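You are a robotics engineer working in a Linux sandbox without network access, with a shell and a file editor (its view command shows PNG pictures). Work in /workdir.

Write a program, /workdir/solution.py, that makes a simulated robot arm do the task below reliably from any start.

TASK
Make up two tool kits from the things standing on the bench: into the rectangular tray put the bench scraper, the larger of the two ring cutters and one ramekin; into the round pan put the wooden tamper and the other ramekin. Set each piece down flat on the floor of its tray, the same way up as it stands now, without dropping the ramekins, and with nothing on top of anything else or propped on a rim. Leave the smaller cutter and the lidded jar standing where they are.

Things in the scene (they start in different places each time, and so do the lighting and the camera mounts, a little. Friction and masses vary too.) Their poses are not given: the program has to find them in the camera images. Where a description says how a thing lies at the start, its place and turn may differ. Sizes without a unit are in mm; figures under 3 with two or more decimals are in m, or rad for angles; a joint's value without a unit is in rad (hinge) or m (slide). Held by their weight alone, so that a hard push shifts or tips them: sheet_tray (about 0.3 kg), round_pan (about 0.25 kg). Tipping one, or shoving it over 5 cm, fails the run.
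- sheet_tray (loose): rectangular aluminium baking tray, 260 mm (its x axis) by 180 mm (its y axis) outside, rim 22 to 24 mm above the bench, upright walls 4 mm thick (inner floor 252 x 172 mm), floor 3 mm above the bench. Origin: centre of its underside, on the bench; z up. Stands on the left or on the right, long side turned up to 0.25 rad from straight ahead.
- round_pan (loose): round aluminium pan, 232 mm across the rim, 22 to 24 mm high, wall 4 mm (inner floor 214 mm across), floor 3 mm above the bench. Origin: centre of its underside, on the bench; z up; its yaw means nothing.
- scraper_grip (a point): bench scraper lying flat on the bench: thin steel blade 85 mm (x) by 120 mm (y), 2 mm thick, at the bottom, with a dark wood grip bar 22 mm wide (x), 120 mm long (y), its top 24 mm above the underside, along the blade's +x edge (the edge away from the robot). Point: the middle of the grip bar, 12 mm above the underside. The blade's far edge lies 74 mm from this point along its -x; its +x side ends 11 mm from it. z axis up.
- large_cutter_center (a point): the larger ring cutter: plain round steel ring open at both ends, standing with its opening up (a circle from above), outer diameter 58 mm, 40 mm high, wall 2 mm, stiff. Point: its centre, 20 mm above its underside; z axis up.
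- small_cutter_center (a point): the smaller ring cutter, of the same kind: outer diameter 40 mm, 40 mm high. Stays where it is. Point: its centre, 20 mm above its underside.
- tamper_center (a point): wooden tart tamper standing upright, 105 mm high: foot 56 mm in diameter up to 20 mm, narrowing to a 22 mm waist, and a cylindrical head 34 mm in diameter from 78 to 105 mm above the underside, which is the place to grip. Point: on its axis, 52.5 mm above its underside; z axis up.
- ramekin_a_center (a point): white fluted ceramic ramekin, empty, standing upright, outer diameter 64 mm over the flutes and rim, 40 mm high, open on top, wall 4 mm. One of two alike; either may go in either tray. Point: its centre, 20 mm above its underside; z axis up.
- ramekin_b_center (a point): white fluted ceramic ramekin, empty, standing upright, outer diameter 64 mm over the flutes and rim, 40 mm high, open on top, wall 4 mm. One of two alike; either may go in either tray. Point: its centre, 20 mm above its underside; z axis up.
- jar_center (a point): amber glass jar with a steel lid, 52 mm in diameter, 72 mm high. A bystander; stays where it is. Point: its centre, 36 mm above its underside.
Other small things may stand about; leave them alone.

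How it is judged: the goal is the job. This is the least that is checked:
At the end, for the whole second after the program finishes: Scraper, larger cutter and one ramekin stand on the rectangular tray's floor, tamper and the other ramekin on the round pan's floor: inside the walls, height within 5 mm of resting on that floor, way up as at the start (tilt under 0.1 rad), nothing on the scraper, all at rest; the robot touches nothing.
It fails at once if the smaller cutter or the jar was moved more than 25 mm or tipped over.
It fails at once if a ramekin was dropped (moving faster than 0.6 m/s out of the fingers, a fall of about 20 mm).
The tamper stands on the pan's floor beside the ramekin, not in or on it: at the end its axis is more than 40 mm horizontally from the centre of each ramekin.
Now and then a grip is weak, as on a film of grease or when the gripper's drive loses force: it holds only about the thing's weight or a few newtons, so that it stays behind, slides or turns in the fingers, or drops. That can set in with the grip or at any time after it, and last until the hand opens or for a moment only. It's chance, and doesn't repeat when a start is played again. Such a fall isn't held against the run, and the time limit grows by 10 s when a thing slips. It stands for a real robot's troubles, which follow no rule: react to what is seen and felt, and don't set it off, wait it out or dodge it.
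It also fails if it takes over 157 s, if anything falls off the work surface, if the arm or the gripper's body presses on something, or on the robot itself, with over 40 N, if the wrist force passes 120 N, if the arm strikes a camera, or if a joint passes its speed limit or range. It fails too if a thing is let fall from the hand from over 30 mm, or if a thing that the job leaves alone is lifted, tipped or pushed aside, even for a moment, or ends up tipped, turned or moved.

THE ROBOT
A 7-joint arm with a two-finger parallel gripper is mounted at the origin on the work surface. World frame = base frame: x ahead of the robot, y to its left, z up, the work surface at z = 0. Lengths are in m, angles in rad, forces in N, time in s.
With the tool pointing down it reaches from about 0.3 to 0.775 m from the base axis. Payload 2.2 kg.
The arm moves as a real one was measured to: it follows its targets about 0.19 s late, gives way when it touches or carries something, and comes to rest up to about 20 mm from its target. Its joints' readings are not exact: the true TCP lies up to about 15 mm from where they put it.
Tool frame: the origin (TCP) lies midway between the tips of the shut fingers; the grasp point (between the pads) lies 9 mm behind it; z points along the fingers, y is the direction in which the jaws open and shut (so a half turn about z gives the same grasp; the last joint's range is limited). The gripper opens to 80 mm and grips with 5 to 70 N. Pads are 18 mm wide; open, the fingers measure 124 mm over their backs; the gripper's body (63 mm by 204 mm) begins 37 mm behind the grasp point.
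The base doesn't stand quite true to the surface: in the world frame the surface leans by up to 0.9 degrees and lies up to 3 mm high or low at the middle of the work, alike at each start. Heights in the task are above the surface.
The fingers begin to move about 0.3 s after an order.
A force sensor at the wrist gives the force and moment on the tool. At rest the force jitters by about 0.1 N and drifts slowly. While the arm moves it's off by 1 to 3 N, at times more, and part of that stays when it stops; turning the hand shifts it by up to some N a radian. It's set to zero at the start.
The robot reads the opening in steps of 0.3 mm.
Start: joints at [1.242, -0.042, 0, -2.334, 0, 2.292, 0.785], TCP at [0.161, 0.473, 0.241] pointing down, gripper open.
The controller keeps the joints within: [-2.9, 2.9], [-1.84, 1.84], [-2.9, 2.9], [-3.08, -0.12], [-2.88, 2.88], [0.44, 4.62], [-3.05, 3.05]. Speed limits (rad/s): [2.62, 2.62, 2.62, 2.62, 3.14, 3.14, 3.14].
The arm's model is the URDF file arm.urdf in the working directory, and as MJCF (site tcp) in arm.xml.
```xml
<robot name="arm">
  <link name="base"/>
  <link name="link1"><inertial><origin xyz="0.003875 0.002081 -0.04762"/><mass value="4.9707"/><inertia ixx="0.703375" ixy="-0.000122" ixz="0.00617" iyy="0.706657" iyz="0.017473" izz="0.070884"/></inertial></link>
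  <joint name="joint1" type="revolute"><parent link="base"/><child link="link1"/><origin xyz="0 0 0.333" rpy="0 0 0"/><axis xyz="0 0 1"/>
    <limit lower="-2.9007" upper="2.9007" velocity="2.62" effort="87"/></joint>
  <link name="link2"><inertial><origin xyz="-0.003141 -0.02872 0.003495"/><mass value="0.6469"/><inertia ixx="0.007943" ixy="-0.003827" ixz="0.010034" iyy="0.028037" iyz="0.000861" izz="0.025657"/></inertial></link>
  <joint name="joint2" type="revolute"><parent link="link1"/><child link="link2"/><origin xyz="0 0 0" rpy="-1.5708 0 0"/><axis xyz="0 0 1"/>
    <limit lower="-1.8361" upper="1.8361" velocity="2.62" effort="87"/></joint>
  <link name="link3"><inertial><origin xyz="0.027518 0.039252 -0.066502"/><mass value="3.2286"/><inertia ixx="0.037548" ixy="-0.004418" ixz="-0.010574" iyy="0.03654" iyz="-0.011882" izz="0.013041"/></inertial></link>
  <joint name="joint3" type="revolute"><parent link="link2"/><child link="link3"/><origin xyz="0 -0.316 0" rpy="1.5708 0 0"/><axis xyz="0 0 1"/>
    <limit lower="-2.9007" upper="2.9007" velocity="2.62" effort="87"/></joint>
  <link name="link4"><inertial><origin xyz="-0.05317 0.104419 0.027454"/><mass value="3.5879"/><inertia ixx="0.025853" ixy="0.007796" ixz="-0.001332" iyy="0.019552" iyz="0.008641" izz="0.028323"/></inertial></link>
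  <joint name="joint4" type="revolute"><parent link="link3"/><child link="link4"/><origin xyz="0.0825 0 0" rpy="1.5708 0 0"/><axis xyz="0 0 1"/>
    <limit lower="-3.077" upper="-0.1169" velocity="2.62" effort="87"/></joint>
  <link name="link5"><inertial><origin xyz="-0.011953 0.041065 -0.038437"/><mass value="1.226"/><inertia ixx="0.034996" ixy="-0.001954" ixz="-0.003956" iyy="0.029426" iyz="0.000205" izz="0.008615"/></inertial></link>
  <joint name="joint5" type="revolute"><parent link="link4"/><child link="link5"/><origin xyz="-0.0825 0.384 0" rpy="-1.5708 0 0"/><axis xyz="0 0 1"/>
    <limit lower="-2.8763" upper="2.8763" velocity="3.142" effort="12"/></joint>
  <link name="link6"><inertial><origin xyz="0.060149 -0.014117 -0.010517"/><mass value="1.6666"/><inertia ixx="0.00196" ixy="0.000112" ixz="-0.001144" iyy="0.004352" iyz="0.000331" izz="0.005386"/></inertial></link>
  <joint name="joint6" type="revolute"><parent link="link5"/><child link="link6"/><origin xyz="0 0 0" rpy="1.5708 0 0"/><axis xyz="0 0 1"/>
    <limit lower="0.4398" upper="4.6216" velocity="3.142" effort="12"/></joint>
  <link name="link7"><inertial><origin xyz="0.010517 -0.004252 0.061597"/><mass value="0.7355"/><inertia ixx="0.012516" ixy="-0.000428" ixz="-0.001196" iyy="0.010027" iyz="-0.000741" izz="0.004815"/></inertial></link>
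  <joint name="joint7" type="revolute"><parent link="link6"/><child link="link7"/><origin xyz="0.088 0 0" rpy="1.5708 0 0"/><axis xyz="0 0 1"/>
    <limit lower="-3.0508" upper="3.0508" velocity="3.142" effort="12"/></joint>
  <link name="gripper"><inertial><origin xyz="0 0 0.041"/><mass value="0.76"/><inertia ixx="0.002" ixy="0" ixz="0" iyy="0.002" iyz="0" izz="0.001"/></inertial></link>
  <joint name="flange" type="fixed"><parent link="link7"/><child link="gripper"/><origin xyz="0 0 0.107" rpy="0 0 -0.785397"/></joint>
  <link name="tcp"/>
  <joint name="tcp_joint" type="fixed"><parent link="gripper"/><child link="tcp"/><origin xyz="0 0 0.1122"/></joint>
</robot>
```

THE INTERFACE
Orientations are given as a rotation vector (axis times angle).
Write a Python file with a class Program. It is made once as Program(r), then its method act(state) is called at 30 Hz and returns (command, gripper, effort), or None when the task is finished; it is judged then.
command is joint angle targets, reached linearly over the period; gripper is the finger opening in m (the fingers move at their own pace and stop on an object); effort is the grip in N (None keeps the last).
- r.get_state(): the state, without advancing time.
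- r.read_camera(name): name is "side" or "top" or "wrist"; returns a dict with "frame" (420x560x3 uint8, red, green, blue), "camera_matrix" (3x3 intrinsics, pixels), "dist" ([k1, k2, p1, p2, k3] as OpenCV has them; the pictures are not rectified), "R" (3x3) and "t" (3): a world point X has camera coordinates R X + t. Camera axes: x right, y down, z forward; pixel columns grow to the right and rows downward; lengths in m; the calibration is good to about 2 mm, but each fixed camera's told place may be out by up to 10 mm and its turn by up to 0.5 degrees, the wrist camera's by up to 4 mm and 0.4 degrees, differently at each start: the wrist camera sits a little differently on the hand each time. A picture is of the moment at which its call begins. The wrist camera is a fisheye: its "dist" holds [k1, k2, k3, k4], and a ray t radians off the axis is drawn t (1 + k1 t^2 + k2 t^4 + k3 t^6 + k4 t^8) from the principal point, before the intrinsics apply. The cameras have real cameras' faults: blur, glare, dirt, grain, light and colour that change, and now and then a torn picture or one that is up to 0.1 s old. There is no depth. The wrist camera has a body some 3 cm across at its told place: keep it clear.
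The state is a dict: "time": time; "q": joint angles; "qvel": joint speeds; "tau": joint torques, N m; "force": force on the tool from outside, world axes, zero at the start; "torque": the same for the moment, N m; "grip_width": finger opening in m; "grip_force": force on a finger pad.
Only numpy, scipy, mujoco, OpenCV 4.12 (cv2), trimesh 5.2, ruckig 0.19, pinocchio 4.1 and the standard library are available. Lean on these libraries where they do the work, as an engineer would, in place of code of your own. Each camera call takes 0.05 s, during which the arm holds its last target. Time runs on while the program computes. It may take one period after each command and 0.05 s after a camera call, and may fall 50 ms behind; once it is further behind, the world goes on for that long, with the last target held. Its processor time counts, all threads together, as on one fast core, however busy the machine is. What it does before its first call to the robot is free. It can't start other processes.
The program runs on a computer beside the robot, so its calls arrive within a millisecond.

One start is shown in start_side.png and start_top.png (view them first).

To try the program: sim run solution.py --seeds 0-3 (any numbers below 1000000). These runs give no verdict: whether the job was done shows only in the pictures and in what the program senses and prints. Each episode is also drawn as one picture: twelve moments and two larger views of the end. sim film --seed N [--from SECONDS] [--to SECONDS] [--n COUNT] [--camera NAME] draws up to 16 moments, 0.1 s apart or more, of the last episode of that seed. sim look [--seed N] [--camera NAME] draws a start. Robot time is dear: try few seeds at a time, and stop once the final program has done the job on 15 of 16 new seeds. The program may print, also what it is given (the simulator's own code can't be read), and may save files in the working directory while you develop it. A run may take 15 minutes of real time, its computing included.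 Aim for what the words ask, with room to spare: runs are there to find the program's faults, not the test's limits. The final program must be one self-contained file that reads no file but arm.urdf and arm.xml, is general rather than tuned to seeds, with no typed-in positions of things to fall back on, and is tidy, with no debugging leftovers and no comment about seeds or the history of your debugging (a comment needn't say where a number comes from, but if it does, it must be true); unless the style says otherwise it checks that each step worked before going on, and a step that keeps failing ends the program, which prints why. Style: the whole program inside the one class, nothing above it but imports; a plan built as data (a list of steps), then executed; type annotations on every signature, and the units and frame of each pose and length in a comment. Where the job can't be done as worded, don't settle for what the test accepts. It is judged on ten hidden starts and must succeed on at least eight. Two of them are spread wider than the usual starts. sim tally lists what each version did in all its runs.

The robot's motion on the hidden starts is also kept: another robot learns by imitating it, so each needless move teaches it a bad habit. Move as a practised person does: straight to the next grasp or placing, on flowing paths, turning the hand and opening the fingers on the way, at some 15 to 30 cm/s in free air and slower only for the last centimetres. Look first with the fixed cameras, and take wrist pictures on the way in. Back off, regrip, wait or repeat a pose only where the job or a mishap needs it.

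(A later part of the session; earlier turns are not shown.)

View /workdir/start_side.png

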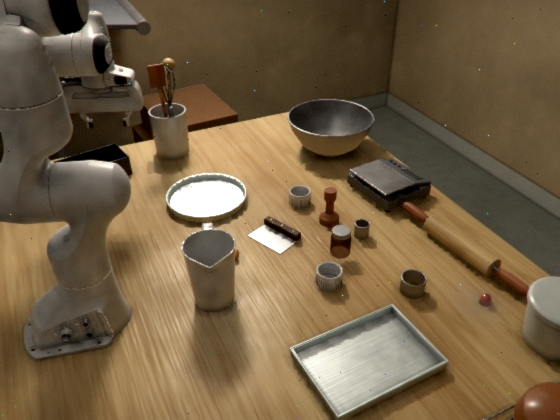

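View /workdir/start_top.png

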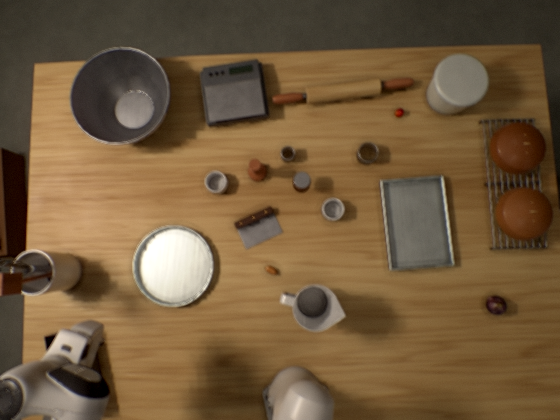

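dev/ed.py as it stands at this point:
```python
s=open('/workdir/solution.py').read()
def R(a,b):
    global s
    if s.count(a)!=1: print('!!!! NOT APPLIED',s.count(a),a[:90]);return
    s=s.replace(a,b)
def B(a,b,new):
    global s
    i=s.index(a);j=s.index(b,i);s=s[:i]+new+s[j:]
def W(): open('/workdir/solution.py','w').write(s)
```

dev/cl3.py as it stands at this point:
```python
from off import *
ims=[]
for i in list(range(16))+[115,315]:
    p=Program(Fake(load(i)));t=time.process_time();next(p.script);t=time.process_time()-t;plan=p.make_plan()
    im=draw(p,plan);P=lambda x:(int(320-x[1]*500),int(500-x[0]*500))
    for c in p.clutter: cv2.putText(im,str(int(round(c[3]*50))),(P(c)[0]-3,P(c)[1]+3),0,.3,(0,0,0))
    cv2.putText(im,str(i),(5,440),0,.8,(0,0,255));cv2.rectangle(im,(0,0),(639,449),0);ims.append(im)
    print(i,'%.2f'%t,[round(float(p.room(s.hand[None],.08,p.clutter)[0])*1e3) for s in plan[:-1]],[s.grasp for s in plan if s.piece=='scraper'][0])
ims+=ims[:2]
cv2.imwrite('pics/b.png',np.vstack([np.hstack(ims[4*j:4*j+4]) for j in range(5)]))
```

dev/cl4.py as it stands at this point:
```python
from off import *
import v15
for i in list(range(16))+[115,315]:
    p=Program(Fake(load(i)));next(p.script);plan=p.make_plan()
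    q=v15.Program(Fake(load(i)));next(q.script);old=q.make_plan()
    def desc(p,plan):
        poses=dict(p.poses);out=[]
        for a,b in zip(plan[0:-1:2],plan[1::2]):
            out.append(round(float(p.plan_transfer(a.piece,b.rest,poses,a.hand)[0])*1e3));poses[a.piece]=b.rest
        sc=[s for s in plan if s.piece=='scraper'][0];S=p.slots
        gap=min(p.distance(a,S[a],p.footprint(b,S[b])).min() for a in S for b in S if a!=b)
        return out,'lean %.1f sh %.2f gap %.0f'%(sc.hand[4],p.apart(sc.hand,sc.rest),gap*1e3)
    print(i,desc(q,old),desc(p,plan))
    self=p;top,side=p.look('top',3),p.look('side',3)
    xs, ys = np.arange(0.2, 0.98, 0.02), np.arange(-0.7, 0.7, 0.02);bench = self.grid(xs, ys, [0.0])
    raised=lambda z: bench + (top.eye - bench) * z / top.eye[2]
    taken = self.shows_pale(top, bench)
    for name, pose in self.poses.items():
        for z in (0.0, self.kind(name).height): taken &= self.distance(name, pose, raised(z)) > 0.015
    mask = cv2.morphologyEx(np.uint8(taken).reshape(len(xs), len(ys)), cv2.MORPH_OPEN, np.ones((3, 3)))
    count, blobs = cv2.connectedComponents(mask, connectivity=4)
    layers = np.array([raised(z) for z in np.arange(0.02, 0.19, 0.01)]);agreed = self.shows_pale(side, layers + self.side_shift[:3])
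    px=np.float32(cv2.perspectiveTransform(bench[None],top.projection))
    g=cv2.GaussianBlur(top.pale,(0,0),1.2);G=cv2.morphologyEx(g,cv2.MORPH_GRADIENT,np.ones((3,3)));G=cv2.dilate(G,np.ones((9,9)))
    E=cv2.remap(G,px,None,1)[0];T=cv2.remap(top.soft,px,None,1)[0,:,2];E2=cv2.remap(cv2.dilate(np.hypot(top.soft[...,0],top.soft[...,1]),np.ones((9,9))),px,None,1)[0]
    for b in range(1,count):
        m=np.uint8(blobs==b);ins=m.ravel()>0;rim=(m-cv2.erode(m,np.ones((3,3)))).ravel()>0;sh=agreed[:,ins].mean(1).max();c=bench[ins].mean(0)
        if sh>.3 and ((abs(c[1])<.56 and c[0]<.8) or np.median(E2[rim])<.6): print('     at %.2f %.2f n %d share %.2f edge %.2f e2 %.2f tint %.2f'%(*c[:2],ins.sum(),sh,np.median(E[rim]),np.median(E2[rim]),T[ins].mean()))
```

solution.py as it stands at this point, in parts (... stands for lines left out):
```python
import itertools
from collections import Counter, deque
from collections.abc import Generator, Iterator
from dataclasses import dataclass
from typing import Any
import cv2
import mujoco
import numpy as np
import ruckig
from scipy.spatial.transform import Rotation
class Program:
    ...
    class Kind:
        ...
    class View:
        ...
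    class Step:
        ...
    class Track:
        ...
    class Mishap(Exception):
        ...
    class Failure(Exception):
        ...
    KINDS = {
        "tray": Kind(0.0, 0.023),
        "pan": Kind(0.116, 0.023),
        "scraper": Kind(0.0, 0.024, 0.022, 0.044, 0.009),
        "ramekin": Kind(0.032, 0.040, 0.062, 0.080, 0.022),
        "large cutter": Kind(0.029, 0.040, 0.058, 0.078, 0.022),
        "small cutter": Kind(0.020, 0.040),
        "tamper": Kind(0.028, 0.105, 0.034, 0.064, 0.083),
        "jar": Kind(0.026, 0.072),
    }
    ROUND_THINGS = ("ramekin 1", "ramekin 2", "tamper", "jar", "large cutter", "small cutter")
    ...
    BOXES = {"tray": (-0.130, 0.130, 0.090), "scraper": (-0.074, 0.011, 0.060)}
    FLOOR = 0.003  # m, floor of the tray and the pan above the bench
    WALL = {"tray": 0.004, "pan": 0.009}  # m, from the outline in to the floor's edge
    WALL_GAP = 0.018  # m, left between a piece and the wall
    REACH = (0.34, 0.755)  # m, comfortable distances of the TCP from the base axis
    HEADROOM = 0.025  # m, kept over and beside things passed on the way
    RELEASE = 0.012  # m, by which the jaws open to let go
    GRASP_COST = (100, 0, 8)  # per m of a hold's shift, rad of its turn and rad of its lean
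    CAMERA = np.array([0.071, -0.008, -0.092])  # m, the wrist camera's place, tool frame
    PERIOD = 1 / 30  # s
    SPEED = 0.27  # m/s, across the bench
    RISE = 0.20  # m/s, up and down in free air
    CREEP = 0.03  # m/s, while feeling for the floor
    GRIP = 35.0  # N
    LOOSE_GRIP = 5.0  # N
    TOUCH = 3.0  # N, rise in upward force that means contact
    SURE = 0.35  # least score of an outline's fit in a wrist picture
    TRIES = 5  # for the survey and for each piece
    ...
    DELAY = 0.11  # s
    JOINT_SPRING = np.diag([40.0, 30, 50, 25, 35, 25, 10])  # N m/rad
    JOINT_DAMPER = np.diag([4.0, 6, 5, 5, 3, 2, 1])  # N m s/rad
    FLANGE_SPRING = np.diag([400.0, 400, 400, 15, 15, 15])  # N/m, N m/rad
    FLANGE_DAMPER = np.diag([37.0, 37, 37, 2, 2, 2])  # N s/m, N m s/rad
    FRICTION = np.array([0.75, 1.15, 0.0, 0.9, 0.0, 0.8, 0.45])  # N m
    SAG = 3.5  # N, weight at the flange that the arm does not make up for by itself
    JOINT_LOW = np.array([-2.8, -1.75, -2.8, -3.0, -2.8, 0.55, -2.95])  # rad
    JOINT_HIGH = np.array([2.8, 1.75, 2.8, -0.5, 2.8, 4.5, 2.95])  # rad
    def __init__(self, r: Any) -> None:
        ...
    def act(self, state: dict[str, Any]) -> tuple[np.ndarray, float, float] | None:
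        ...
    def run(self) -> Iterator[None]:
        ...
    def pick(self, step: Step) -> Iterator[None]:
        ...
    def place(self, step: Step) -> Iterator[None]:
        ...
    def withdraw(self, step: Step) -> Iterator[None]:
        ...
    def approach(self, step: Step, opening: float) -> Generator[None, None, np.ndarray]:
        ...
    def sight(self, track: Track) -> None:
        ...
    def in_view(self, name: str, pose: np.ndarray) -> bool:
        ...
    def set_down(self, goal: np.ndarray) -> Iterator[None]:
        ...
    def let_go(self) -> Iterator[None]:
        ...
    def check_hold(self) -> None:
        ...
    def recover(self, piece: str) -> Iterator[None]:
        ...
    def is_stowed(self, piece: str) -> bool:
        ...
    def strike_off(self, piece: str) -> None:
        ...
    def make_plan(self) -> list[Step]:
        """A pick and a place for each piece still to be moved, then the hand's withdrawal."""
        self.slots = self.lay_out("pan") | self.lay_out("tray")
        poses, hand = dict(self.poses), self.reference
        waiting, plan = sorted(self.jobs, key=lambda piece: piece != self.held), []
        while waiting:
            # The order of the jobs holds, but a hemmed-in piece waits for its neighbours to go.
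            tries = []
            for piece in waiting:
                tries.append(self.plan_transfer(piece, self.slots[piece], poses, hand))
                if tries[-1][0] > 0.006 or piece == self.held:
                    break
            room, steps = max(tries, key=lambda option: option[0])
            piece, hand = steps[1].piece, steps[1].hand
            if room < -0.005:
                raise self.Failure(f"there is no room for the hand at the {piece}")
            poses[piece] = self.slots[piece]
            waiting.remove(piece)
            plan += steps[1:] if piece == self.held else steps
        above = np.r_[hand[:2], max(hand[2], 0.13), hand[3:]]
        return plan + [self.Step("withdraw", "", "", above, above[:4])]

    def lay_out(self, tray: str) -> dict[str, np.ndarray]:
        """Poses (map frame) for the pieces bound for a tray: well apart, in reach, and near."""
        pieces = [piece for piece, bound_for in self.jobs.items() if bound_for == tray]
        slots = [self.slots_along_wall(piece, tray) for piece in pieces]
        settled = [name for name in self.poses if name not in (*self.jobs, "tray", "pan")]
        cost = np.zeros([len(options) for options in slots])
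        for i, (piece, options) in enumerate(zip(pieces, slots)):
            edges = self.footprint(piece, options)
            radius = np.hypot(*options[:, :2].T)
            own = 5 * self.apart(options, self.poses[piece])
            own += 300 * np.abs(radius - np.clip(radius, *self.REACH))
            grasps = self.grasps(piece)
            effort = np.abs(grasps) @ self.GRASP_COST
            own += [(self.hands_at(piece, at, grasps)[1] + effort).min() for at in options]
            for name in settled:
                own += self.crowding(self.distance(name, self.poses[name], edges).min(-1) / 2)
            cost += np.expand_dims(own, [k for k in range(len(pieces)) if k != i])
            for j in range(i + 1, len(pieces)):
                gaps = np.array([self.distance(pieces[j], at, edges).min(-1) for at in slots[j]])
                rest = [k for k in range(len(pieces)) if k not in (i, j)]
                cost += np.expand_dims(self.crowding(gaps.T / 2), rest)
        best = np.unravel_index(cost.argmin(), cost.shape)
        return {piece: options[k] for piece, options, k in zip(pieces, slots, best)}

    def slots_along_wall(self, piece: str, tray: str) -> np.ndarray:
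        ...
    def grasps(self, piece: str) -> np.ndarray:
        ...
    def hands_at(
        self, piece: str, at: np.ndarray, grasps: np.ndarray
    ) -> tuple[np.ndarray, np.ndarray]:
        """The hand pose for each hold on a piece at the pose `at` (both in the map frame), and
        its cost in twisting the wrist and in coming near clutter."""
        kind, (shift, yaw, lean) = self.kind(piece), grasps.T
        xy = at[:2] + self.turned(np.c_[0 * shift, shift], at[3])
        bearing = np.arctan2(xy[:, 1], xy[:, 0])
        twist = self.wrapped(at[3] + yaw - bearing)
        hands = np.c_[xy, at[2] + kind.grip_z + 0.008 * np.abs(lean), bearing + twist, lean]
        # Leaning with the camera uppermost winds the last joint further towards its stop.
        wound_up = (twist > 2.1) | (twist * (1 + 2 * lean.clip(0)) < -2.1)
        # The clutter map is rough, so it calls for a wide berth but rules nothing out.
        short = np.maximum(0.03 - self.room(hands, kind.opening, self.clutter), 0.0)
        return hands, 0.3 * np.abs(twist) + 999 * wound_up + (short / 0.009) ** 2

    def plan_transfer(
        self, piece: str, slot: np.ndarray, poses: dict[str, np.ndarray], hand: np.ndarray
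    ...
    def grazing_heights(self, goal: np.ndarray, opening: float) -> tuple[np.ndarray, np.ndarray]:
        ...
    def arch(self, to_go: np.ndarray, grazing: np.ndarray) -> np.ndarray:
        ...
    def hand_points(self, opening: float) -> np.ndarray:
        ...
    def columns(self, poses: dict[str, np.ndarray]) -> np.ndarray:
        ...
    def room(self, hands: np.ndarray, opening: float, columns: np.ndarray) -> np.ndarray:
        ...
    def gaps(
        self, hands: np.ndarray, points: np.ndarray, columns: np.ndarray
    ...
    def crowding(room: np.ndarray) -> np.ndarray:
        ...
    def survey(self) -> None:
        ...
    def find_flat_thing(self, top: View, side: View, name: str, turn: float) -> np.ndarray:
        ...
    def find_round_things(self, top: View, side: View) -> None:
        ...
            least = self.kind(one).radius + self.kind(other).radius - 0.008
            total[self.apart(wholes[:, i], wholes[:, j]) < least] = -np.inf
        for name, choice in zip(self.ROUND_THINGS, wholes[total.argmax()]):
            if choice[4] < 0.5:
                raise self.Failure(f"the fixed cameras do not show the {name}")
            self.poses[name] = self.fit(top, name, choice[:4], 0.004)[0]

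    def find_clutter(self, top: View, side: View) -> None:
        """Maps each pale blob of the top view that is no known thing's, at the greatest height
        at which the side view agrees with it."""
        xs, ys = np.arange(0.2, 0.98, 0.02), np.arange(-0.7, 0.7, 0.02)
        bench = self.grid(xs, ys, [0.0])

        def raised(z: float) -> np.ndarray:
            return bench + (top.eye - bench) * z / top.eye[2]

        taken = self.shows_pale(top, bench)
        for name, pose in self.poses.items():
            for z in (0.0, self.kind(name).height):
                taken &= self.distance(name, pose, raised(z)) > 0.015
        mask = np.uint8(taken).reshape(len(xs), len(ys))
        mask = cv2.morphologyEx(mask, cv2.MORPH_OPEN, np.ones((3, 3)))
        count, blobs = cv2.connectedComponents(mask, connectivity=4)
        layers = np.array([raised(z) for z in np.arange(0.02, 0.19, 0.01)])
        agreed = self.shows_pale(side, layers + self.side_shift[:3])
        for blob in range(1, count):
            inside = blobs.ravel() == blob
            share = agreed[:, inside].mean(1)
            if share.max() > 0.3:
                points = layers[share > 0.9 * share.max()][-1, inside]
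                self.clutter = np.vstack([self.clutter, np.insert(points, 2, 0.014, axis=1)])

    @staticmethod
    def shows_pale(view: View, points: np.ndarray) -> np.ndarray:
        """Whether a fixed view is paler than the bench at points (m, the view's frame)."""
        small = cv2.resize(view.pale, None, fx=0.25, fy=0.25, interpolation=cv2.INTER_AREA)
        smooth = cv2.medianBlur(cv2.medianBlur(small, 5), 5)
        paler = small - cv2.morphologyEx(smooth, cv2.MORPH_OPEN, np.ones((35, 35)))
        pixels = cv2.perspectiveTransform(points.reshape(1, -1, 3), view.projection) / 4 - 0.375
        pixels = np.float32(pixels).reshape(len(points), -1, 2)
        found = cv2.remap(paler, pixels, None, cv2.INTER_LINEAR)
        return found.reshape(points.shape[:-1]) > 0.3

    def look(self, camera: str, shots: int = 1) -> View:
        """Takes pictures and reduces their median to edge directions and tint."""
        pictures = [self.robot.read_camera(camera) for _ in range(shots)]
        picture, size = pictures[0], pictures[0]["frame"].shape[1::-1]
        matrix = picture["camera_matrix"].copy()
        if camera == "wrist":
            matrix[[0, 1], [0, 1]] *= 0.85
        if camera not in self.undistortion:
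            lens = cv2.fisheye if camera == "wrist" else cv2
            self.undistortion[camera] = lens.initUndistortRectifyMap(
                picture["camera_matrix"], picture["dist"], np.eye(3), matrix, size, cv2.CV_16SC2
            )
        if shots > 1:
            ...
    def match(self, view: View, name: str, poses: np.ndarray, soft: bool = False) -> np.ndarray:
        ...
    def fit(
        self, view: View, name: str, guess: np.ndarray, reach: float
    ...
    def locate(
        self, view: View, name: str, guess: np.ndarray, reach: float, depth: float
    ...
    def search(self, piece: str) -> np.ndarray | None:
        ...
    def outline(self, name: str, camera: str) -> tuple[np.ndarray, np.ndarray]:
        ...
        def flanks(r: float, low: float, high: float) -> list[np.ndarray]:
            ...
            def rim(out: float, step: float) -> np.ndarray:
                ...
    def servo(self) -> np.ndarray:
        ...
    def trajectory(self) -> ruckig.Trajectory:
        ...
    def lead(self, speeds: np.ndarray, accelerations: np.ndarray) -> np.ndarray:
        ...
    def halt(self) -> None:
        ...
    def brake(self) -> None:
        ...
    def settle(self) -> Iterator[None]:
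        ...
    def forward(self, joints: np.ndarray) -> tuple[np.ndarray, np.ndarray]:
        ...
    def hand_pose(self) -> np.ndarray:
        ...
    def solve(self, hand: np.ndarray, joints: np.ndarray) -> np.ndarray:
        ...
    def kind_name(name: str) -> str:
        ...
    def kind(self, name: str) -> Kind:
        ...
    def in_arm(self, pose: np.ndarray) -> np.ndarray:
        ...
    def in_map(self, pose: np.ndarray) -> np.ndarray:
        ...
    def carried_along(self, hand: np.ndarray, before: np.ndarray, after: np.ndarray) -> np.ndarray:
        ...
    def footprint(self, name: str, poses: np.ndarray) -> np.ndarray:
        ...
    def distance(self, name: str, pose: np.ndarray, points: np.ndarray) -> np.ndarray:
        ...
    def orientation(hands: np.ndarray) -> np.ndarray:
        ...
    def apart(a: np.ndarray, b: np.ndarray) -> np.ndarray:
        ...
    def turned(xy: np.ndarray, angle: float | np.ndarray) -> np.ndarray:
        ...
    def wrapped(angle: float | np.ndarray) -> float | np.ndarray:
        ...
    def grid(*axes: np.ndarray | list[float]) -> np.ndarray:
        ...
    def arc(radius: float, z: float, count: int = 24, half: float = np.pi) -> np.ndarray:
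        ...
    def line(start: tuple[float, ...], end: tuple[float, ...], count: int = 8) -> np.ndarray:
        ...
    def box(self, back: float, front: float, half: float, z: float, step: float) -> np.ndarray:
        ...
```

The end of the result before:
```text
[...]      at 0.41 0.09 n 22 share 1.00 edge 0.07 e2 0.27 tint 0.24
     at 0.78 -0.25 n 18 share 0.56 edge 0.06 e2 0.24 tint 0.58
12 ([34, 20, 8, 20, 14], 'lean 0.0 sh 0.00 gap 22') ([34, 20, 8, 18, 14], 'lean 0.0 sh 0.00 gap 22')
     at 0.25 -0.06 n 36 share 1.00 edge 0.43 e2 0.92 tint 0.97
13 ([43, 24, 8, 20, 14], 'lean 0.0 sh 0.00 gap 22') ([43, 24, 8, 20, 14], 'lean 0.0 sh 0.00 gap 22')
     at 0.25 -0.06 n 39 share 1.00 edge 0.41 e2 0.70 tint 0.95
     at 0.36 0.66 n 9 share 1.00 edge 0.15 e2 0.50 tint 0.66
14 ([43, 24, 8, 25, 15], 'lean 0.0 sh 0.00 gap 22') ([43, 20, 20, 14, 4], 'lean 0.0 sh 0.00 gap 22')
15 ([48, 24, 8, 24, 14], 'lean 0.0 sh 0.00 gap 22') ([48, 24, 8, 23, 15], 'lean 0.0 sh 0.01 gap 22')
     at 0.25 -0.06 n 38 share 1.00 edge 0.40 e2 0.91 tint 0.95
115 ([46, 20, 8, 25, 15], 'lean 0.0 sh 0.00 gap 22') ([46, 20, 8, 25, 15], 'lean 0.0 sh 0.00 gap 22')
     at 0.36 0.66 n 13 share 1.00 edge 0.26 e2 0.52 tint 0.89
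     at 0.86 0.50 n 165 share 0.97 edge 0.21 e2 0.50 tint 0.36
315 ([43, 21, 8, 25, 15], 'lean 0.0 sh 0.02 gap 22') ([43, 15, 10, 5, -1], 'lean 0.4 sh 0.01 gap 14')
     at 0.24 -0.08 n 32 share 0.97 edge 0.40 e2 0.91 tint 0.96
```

```bash
cd /workdir/dev && cat > e22.py <<'E'
from ed import *
B('''        poses, hand = dict(self.poses), self.reference
''','''    def lay_out(''','''        transfers: dict[tuple[str, frozenset[str]], tuple[float, list[Program.Step]]] = {}
        best, most_room = [], -0.007
        # The order of the jobs holds, unless it hems the hand in and another one does so less.
        for order in itertools.permutations(self.jobs):
            if self.held and order[0] != self.held:
                continue
            poses, hand, plan, least_room = dict(self.poses), self.reference, [], np.inf
            for k, piece in enumerate(order):
                case = (piece, frozenset(order[:k]))
                if case not in transfers:
                    transfers[case] = self.plan_transfer(piece, self.slots[piece], poses, hand)
                room, steps = transfers[case]
                least_room = min(least_room, room)
                if least_room < most_room + 0.002:
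                    break
                poses[piece], hand = self.slots[piece], steps[1].hand
                plan += steps[1:] if piece == self.held else steps
            else:
                above = np.r_[hand[:2], max(hand[2], 0.13), hand[3:]]
                best, most_room = [*plan, self.Step("withdraw", "", "", above, above[:4])], least_room
            if most_room > 0.006:
                break
        if not best:
            raise self.Failure("there is no room for the hand")
        return best

''')
R('''                best, most_room = [*plan, self.Step("withdraw", "", "", above, above[:4])], least_room
''','''                best = [*plan, self.Step("withdraw", "", "", above, above[:4])]
                most_room = least_room
''')
R('''np.maximum(0.03 - self.room''','''np.maximum(0.025 - self.room''')
R('''(short / 0.009)''','''(short / 0.008)''')
B('''    def find_clutter(''','''    def look(''','''    def find_clutter(self, top: View, side: View) -> None:
        """Maps each pale blob of the top view that is no known thing's, at the greatest height
        at which the side view agrees with it."""
        xs, ys = np.arange(0.2, 0.98, 0.02), np.arange(-0.7, 0.7, 0.02)
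        bench = self.grid(xs, ys, [0.0])

        def raised(z: float) -> np.ndarray:
            return bench + (top.eye - bench) * z / top.eye[2]

        taken = self.sample(top, self.paler(top), bench) > 0.3
        for name, pose in self.poses.items():
            for z in (0.0, self.kind(name).height):
                taken &= self.distance(name, pose, raised(z)) > 0.015
        mask, square = np.uint8(taken).reshape(len(xs), len(ys)), np.ones((3, 3))
        mask = cv2.morphologyEx(mask, cv2.MORPH_OPEN, square)
        count, blobs = cv2.connectedComponents(mask, connectivity=4)
        border = (mask > cv2.erode(mask, square)).ravel()
        edges = cv2.dilate(np.hypot(top.soft[..., 0], top.soft[..., 1]), square, iterations=4)
        sharpness = self.sample(top, edges, bench)
        layers = np.array([raised(z) for z in np.arange(0.02, 0.19, 0.01)])
        agreed = self.sample(side, self.paler(side), layers + self.side_shift[:3]) > 0.3
        for blob in range(1, count):
            inside = blobs.ravel() == blob
            share = agreed[:, inside].mean(1)
            # Glare and dirt on a lens make blobs too, but with no sharp border.
            if share.max() > 0.3 and np.median(sharpness[inside & border]) > 0.32:
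                points = layers[share > 0.9 * share.max()][-1, inside]
                self.clutter = np.vstack([self.clutter, np.insert(points, 2, 0.014, axis=1)])

    @staticmethod
    def paler(view: View) -> np.ndarray:
        """Per pixel of a fixed view: how much paler than the bench it is, even in a big thing."""
        small = cv2.resize(view.pale, None, fx=0.25, fy=0.25, interpolation=cv2.INTER_AREA)
        smooth = cv2.medianBlur(cv2.medianBlur(small, 5), 5)
        bench = cv2.morphologyEx(smooth, cv2.MORPH_OPEN, np.ones((35, 35)))
        return cv2.resize(small - bench, view.pale.shape[::-1])

    @staticmethod
    def sample(view: View, image: np.ndarray, points: np.ndarray) -> np.ndarray:
        """The values that an image of the view has at points (m, the view's frame)."""
        pixels = cv2.perspectiveTransform(np.float32(points).reshape(1, -1, 3), view.projection)
        return cv2.remap(image, pixels, None, cv2.INTER_LINEAR).reshape(points.shape[:-1])

''')
W()
E
python3 e22.py; sed -i '/self=p;top,side/,$d' cl4.py; sed -i "s/return out,'lean/return ''.join(s.piece[0] for s in plan[:-1:2]),out,'lean/" cl4.py; python3 cl4.py; python3 cl3.py; time python3 syn.py; awk 'length>100' ../solution.py
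```

View /workdir/pics/b.png

```text
109 {'tamper': 23, 'ramekin 2': 21, 'ramekin 1': 8, 'large cutter': 20, 'scraper': -11}
132 {'tamper': 61, 'ramekin 2': 24, 'ramekin 1': 8, 'large cutter': 20, 'scraper': 1}
176 {'tamper': 60, 'ramekin 1': 20, 'ramekin 2': 8, 'large cutter': 12, 'scraper': -5}
186 {'tamper': 59, 'ramekin 2': 21, 'ramekin 1': 8, 'large cutter': 20, 'scraper': 1}
247 {'tamper': 28, 'ramekin 1': 19, 'ramekin 2': 8, 'large cutter': 16, 'scraper': 2}
[[-10.732  14.113   0.537   0.361   0.      0.      1.   ]
 [  2.057  14.113   0.551   0.381   0.      0.      1.   ]
 [  4.172  20.424   0.576   0.402   0.      0.      1.   ]
 [  7.713  22.416   0.641   0.436   0.      0.      1.   ]
 [  7.713  22.416   0.689   0.463   0.      0.      1.   ]
 [  7.713  22.416   0.729   0.486   0.      0.      1.   ]
 [  7.713  22.416   0.752   0.51    0.     30.      1.   ]
 [  7.713  22.416   0.758   0.531   0.4    40.      1.   ]
 [ 14.452  24.565   0.792   0.562   0.4    40.      1.   ]
 [ 14.573  24.565   0.804   0.581   0.4    40.      1.   ]]
Traceback (most recent call last):
  File "/workdir/dev/cl4.py", line 4, in <module>
    p=Program(Fake(load(i)));next(p.script);plan=p.make_plan()
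                             ~~~~^^^^^^^^^^
  File "/workdir/solution.py", line 167, in run
    self.survey()
    ~~~~~~~~~~~^^
  File "/workdir/solution.py", line 616, in survey
    self.find_clutter(top, side)
    ~~~~~~~~~~~~~~~~~^^^^^^^^^^^
  File "/workdir/solution.py", line 683, in find_clutter
    agreed = self.sample(side, self.paler(side), layers + self.side_shift[:3]) > 0.3
             ~~~~~~~~~~~^^^^^^^^^^^^^^^^^^^^^^^^^^^^^^^^^^^^^^^^^^^^^^^^^^^^^^
  File "/workdir/solution.py", line 704, in sample
    return cv2.remap(image, pixels, None, cv2.INTER_LINEAR).reshape(points.shape[:-1])
           ~~~~~~~~~^^^^^^^^^^^^^^^^^^^^^^^^^^^^^^^^^^^^^^^
cv2.error: OpenCV(4.12.0) /io/opencv/modules/imgproc/src/imgwarp.cpp:1713: error: (-215:Assertion failed) dst.cols < SHRT_MAX && dst.rows < SHRT_MAX && src.cols < SHRT_MAX && src.rows < SHRT_MAX in function 'remap'

Traceback (most recent call last):
  File "/workdir/dev/cl3.py", line 4, in <module>
    p=Program(Fake(load(i)));t=time.process_time();next(p.script);t=time.process_time()-t;plan=p.make_plan()
                                                   ~~~~^^^^^^^^^^
  File "/workdir/solution.py", line 167, in run
    self.survey()
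    ~~~~~~~~~~~^^
  File "/workdir/solution.py", line 616, in survey
    self.find_clutter(top, side)
    ~~~~~~~~~~~~~~~~~^^^^^^^^^^^
  File "/workdir/solution.py", line 683, in find_clutter
    agreed = self.sample(side, self.paler(side), layers + self.side_shift[:3]) > 0.3
             ~~~~~~~~~~~^^^^^^^^^^^^^^^^^^^^^^^^^^^^^^^^^^^^^^^^^^^^^^^^^^^^^^
  File "/workdir/solution.py", line 704, in sample
    return cv2.remap(image, pixels, None, cv2.INTER_LINEAR).reshape(points.shape[:-1])
           ~~~~~~~~~^^^^^^^^^^^^^^^^^^^^^^^^^^^^^^^^^^^^^^^
cv2.error: OpenCV(4.12.0) /io/opencv/modules/imgproc/src/imgwarp.cpp:1713: error: (-215:Assertion failed) dst.cols < SHRT_MAX && dst.rows < SHRT_MAX && src.cols < SHRT_MAX && src.rows < SHRT_MAX in function 'remap'


real	2m2.690s
user	2m2.967s
sys	0m0.103s
```

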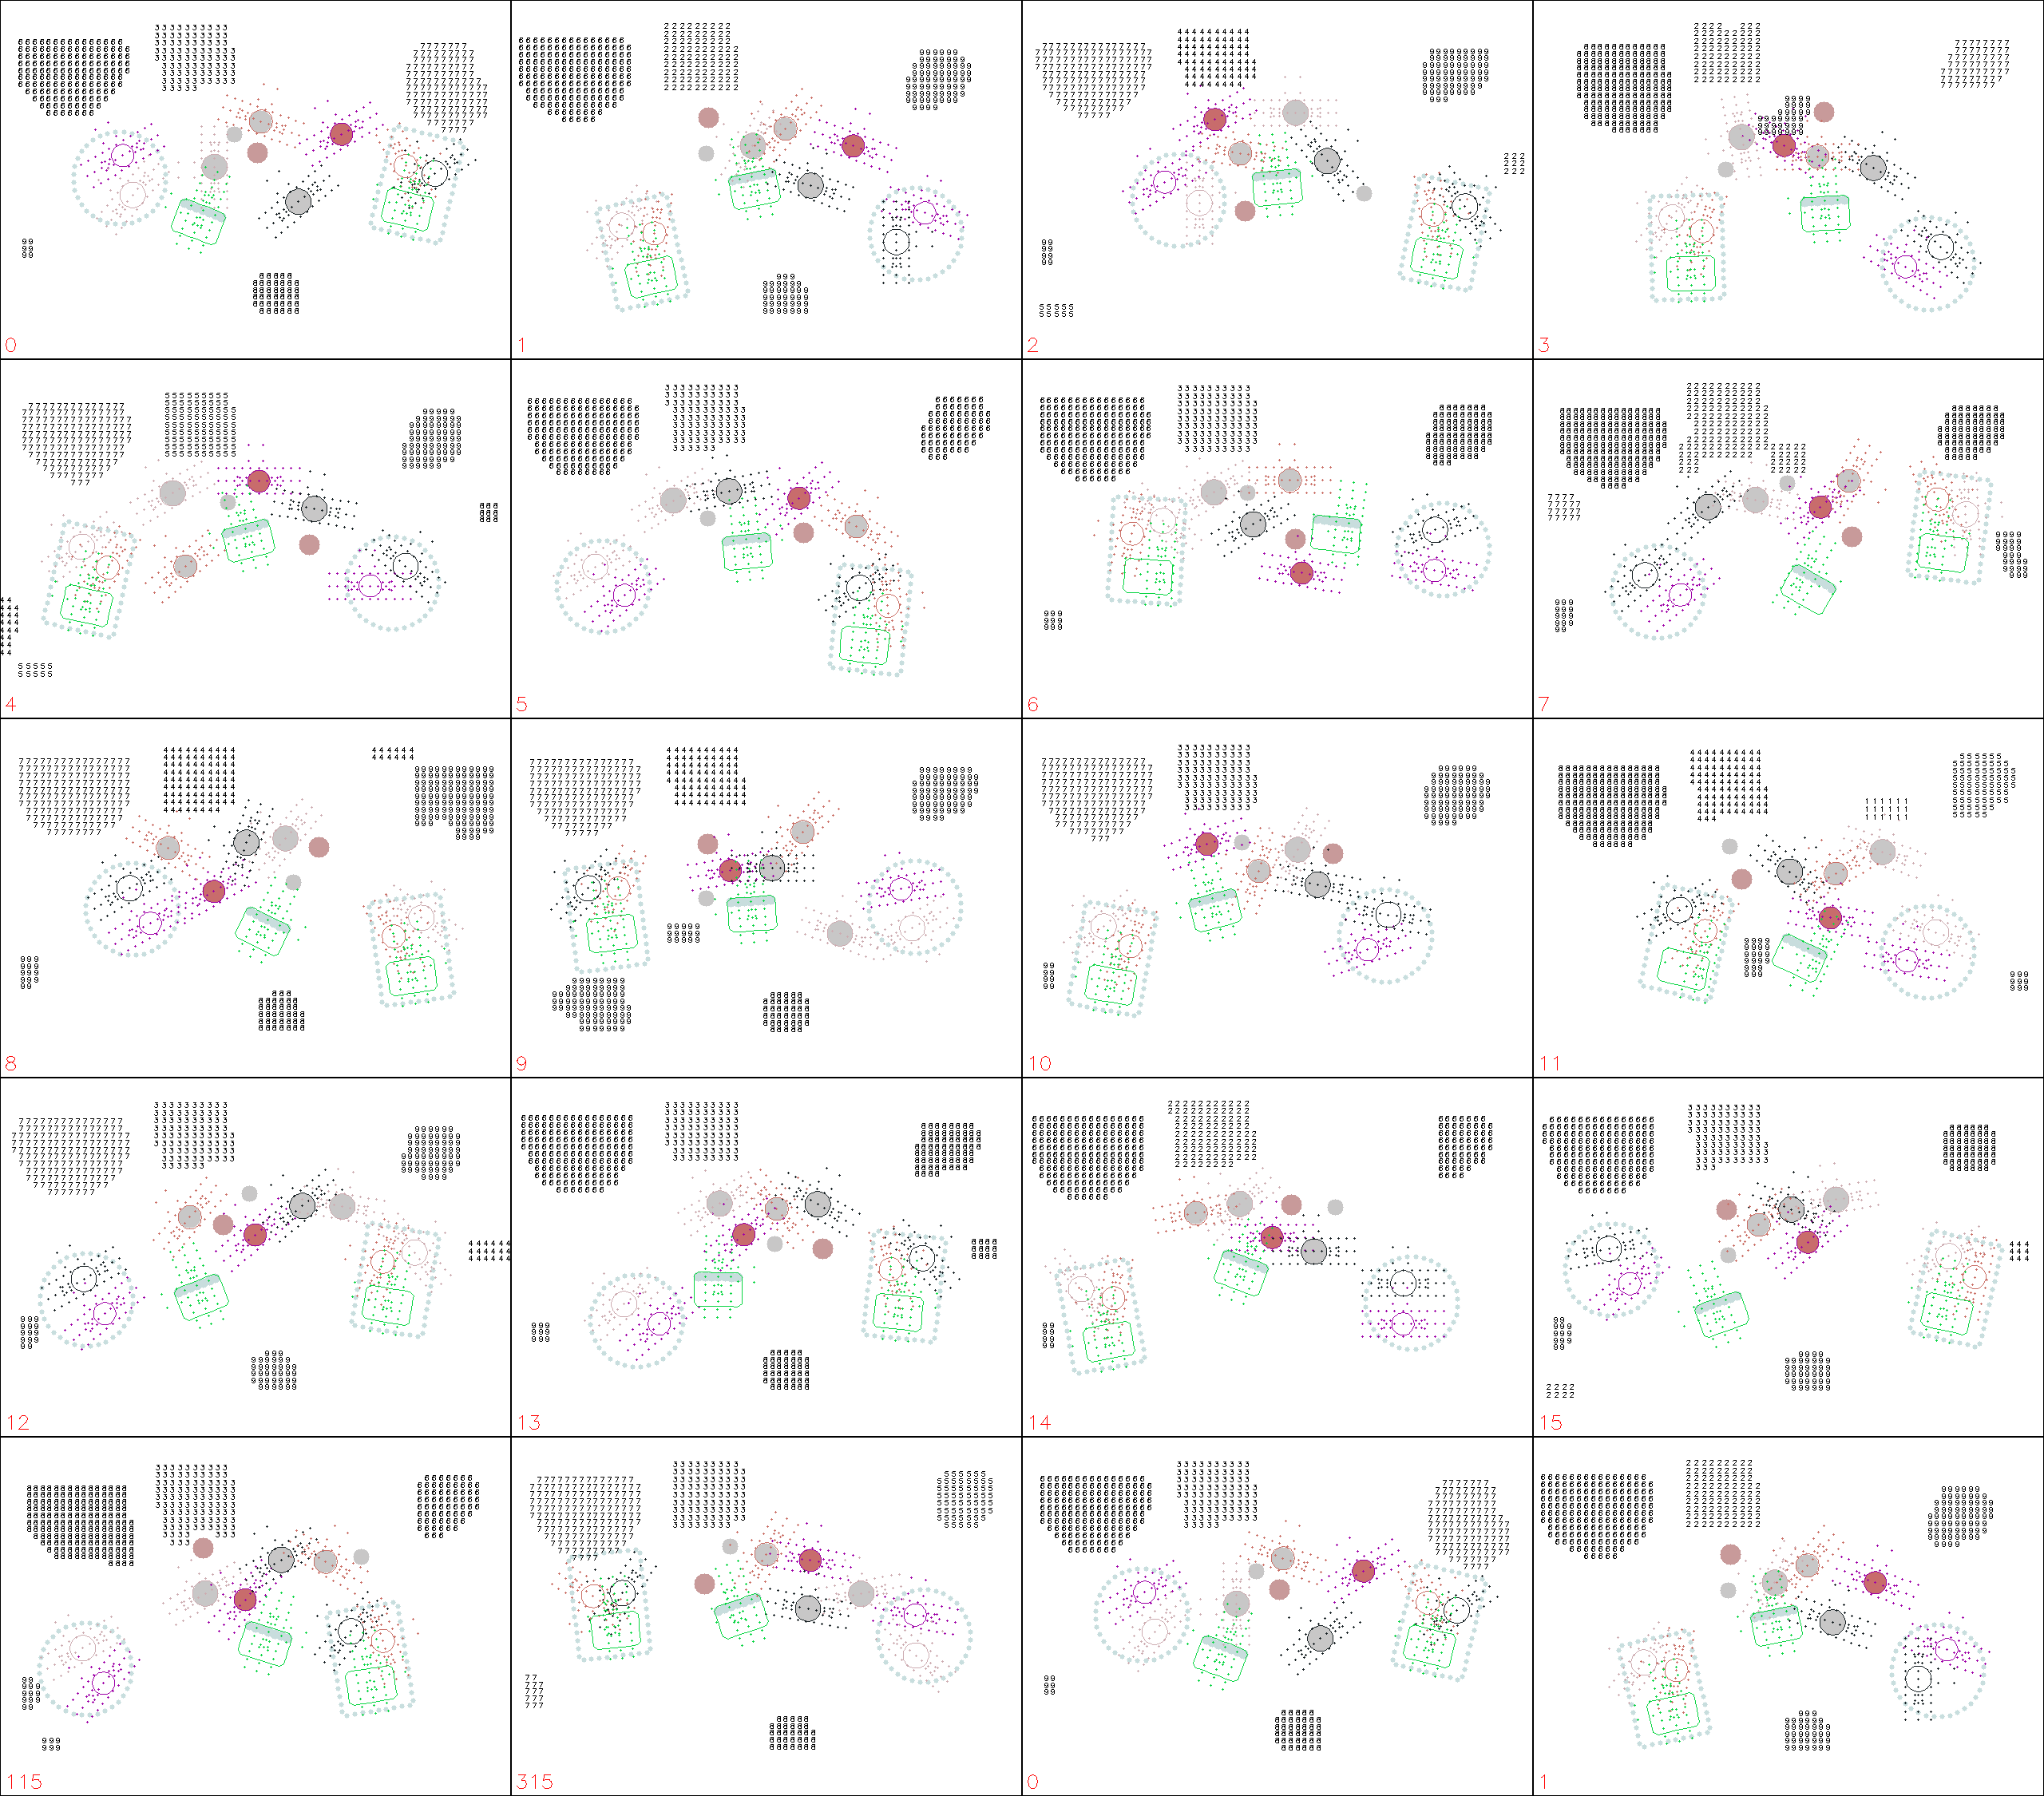

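```bash
cd /workdir/dev && cat > e23.py <<'E'
from ed import *
R('''        pixels = cv2.perspectiveTransform(np.float32(points).reshape(1, -1, 3), view.projection)
''','''        rows = np.float32(points).reshape(len(points), -1, 3)
        pixels = cv2.perspectiveTransform(rows, view.projection)
''')
W()
E
python3 e23.py; python3 cl4.py; python3 cl3.py
```

View /workdir/pics/b.png

```text
0 ('trrsl', [63, 17, 20, 15, 4], 'lean 0.0 sh 0.00 gap 25') ('trrls', [63, 17, 10, 11, 15], 'lean 0.0 sh 0.00 gap 15')
1 ('trrls', [63, 15, 8, 20, 14], 'lean 0.0 sh 0.00 gap 22') ('trrls', [63, 12, 8, 20, 14], 'lean 0.0 sh 0.00 gap 22')
2 ('trrls', [60, 20, 8, 20, 13], 'lean 0.0 sh 0.00 gap 22') ('trrls', [60, 21, 8, 21, 15], 'lean 0.0 sh 0.00 gap 22')
3 ('trrls', [43, 24, 8, 20, 14], 'lean 0.0 sh 0.00 gap 22') ('trrls', [43, 24, 8, 20, 14], 'lean 0.0 sh 0.00 gap 22')
4 ('trrls', [43, 24, 8, 20, 13], 'lean 0.0 sh 0.00 gap 22') ('trrls', [43, 24, 8, 20, 13], 'lean 0.0 sh 0.00 gap 22')
5 ('trrls', [36, 20, 8, 22, 15], 'lean 0.0 sh 0.00 gap 22') ('trrls', [36, 20, 8, 22, 15], 'lean 0.0 sh 0.00 gap 22')
6 ('trrls', [45, 24, 8, 20, 10], 'lean 0.0 sh 0.00 gap 22') ('trrls', [45, 24, 8, 25, 15], 'lean 0.0 sh 0.03 gap 22')
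7 ('trrsl', [43, 21, 20, 21, 4], 'lean 0.0 sh 0.04 gap 25') ('trrls', [43, 24, 25, 9, 15], 'lean 0.0 sh 0.03 gap 19')
8 ('trrls', [60, 20, 8, 20, 13], 'lean 0.0 sh 0.00 gap 22') ('trrls', [60, 20, 8, 20, 13], 'lean 0.0 sh 0.00 gap 22')
9 ('trrls', [40, 15, 8, 20, 14], 'lean 0.0 sh 0.00 gap 22') ('trrls', [40, 15, 8, 20, 14], 'lean 0.0 sh 0.00 gap 22')
10 ('trrls', [43, 23, 8, 23, 14], 'lean 0.0 sh 0.00 gap 22') ('trrls', [43, 23, 8, 23, 14], 'lean 0.0 sh 0.00 gap 22')
11 ('trrls', [59, 24, 8, 20, 13], 'lean 0.0 sh 0.00 gap 22') ('trrls', [59, 24, 8, 20, 13], 'lean 0.0 sh 0.00 gap 22')
12 ('trrls', [34, 20, 8, 20, 14], 'lean 0.0 sh 0.00 gap 22') ('trrls', [34, 20, 8, 18, 14], 'lean 0.0 sh 0.00 gap 22')
13 ('trrls', [43, 24, 8, 20, 14], 'lean 0.0 sh 0.00 gap 22') ('trrls', [43, 24, 8, 20, 14], 'lean 0.0 sh 0.00 gap 22')
14 ('trrls', [43, 24, 8, 25, 15], 'lean 0.0 sh 0.00 gap 22') ('trrls', [43, 20, 5, 20, 14], 'lean 0.0 sh 0.00 gap 22')
15 ('trrls', [48, 24, 8, 24, 14], 'lean 0.0 sh 0.00 gap 22') ('trrls', [48, 24, 8, 23, 15], 'lean 0.0 sh 0.01 gap 22')
115 ('trrls', [46, 20, 8, 25, 15], 'lean 0.0 sh 0.00 gap 22') ('trrls', [46, 20, 8, 25, 15], 'lean 0.0 sh 0.00 gap 22')
315 ('trrls', [43, 21, 8, 25, 15], 'lean 0.0 sh 0.02 gap 22') ('trlsr', [43, 15, 7, 21, 8], 'lean 0.4 sh 0.00 gap 14')
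0 1.70 [100, 29, 100, 100, 100, 12, 23, 11, 100, 100] [0.    1.571 0.   ]
1 1.75 [100, 100, 100, 100, 65, 100, 60, 100, 100, 100] [0.    1.571 0.   ]
2 1.77 [35, 100, 43, 100, 100, 42, 100, 30, 100, 100] [ 0.    -1.571  0.   ]
3 2.02 [100, 100, 100, 100, 37, 100, 100, 100, 100, 100] [0.    1.571 0.   ]
4 2.40 [29, 100, 100, 100, 7, 72, 100, 100, 100, 100] [0.    1.571 0.   ]
5 2.34 [100, 100, 28, 100, 35, 100, 100, 100, 100, 100] [ 0.    -1.571  0.   ]
6 2.36 [100, 100, 100, 68, 17, 34, 34, 36, 100, 100] [-0.03   1.571  0.   ]
7 2.24 [69, 100, 25, 100, 34, 24, 65, 13, 100, 58] [ 0.03  -1.571  0.   ]
8 1.86 [100, 100, 22, 57, 57, 100, 15, 100, 100, 100] [ 0.    -1.571  0.   ]
9 2.02 [100, 100, 100, 100, 100, 36, 58, 100, 100, 100] [0.    1.571 0.   ]
10 1.94 [46, 100, 100, 100, 60, 47, 47, 100, 100, 46] [0.    1.571 0.   ]
11 2.05 [100, 100, 100, 100, 47, 100, 100, 100, 100, 100] [0.    1.571 0.   ]
12 2.42 [100, 100, 100, 38, 100, 52, 18, 100, 100, 100] [0.    1.571 0.   ]
13 2.41 [100, 100, 34, 100, 100, 44, 48, 100, 100, 100] [ 0.    -1.571  0.   ]
14 1.93 [100, 100, 100, 100, 22, 70, 44, 70, 100, 33] [0.    1.571 0.   ]
15 1.97 [100, 100, 45, 41, 100, 38, 69, 25, 100, 100] [0.01  1.571 0.   ]
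115 1.69 [82, 67, 32, 30, 40, 100, 100, 100, 100, 100] [ 0.    -1.571  0.   ]
315 1.79 [100, 100, 100, 100, 35, 11, 100, 43, 100, 8] [0.    1.571 0.4  ]
```

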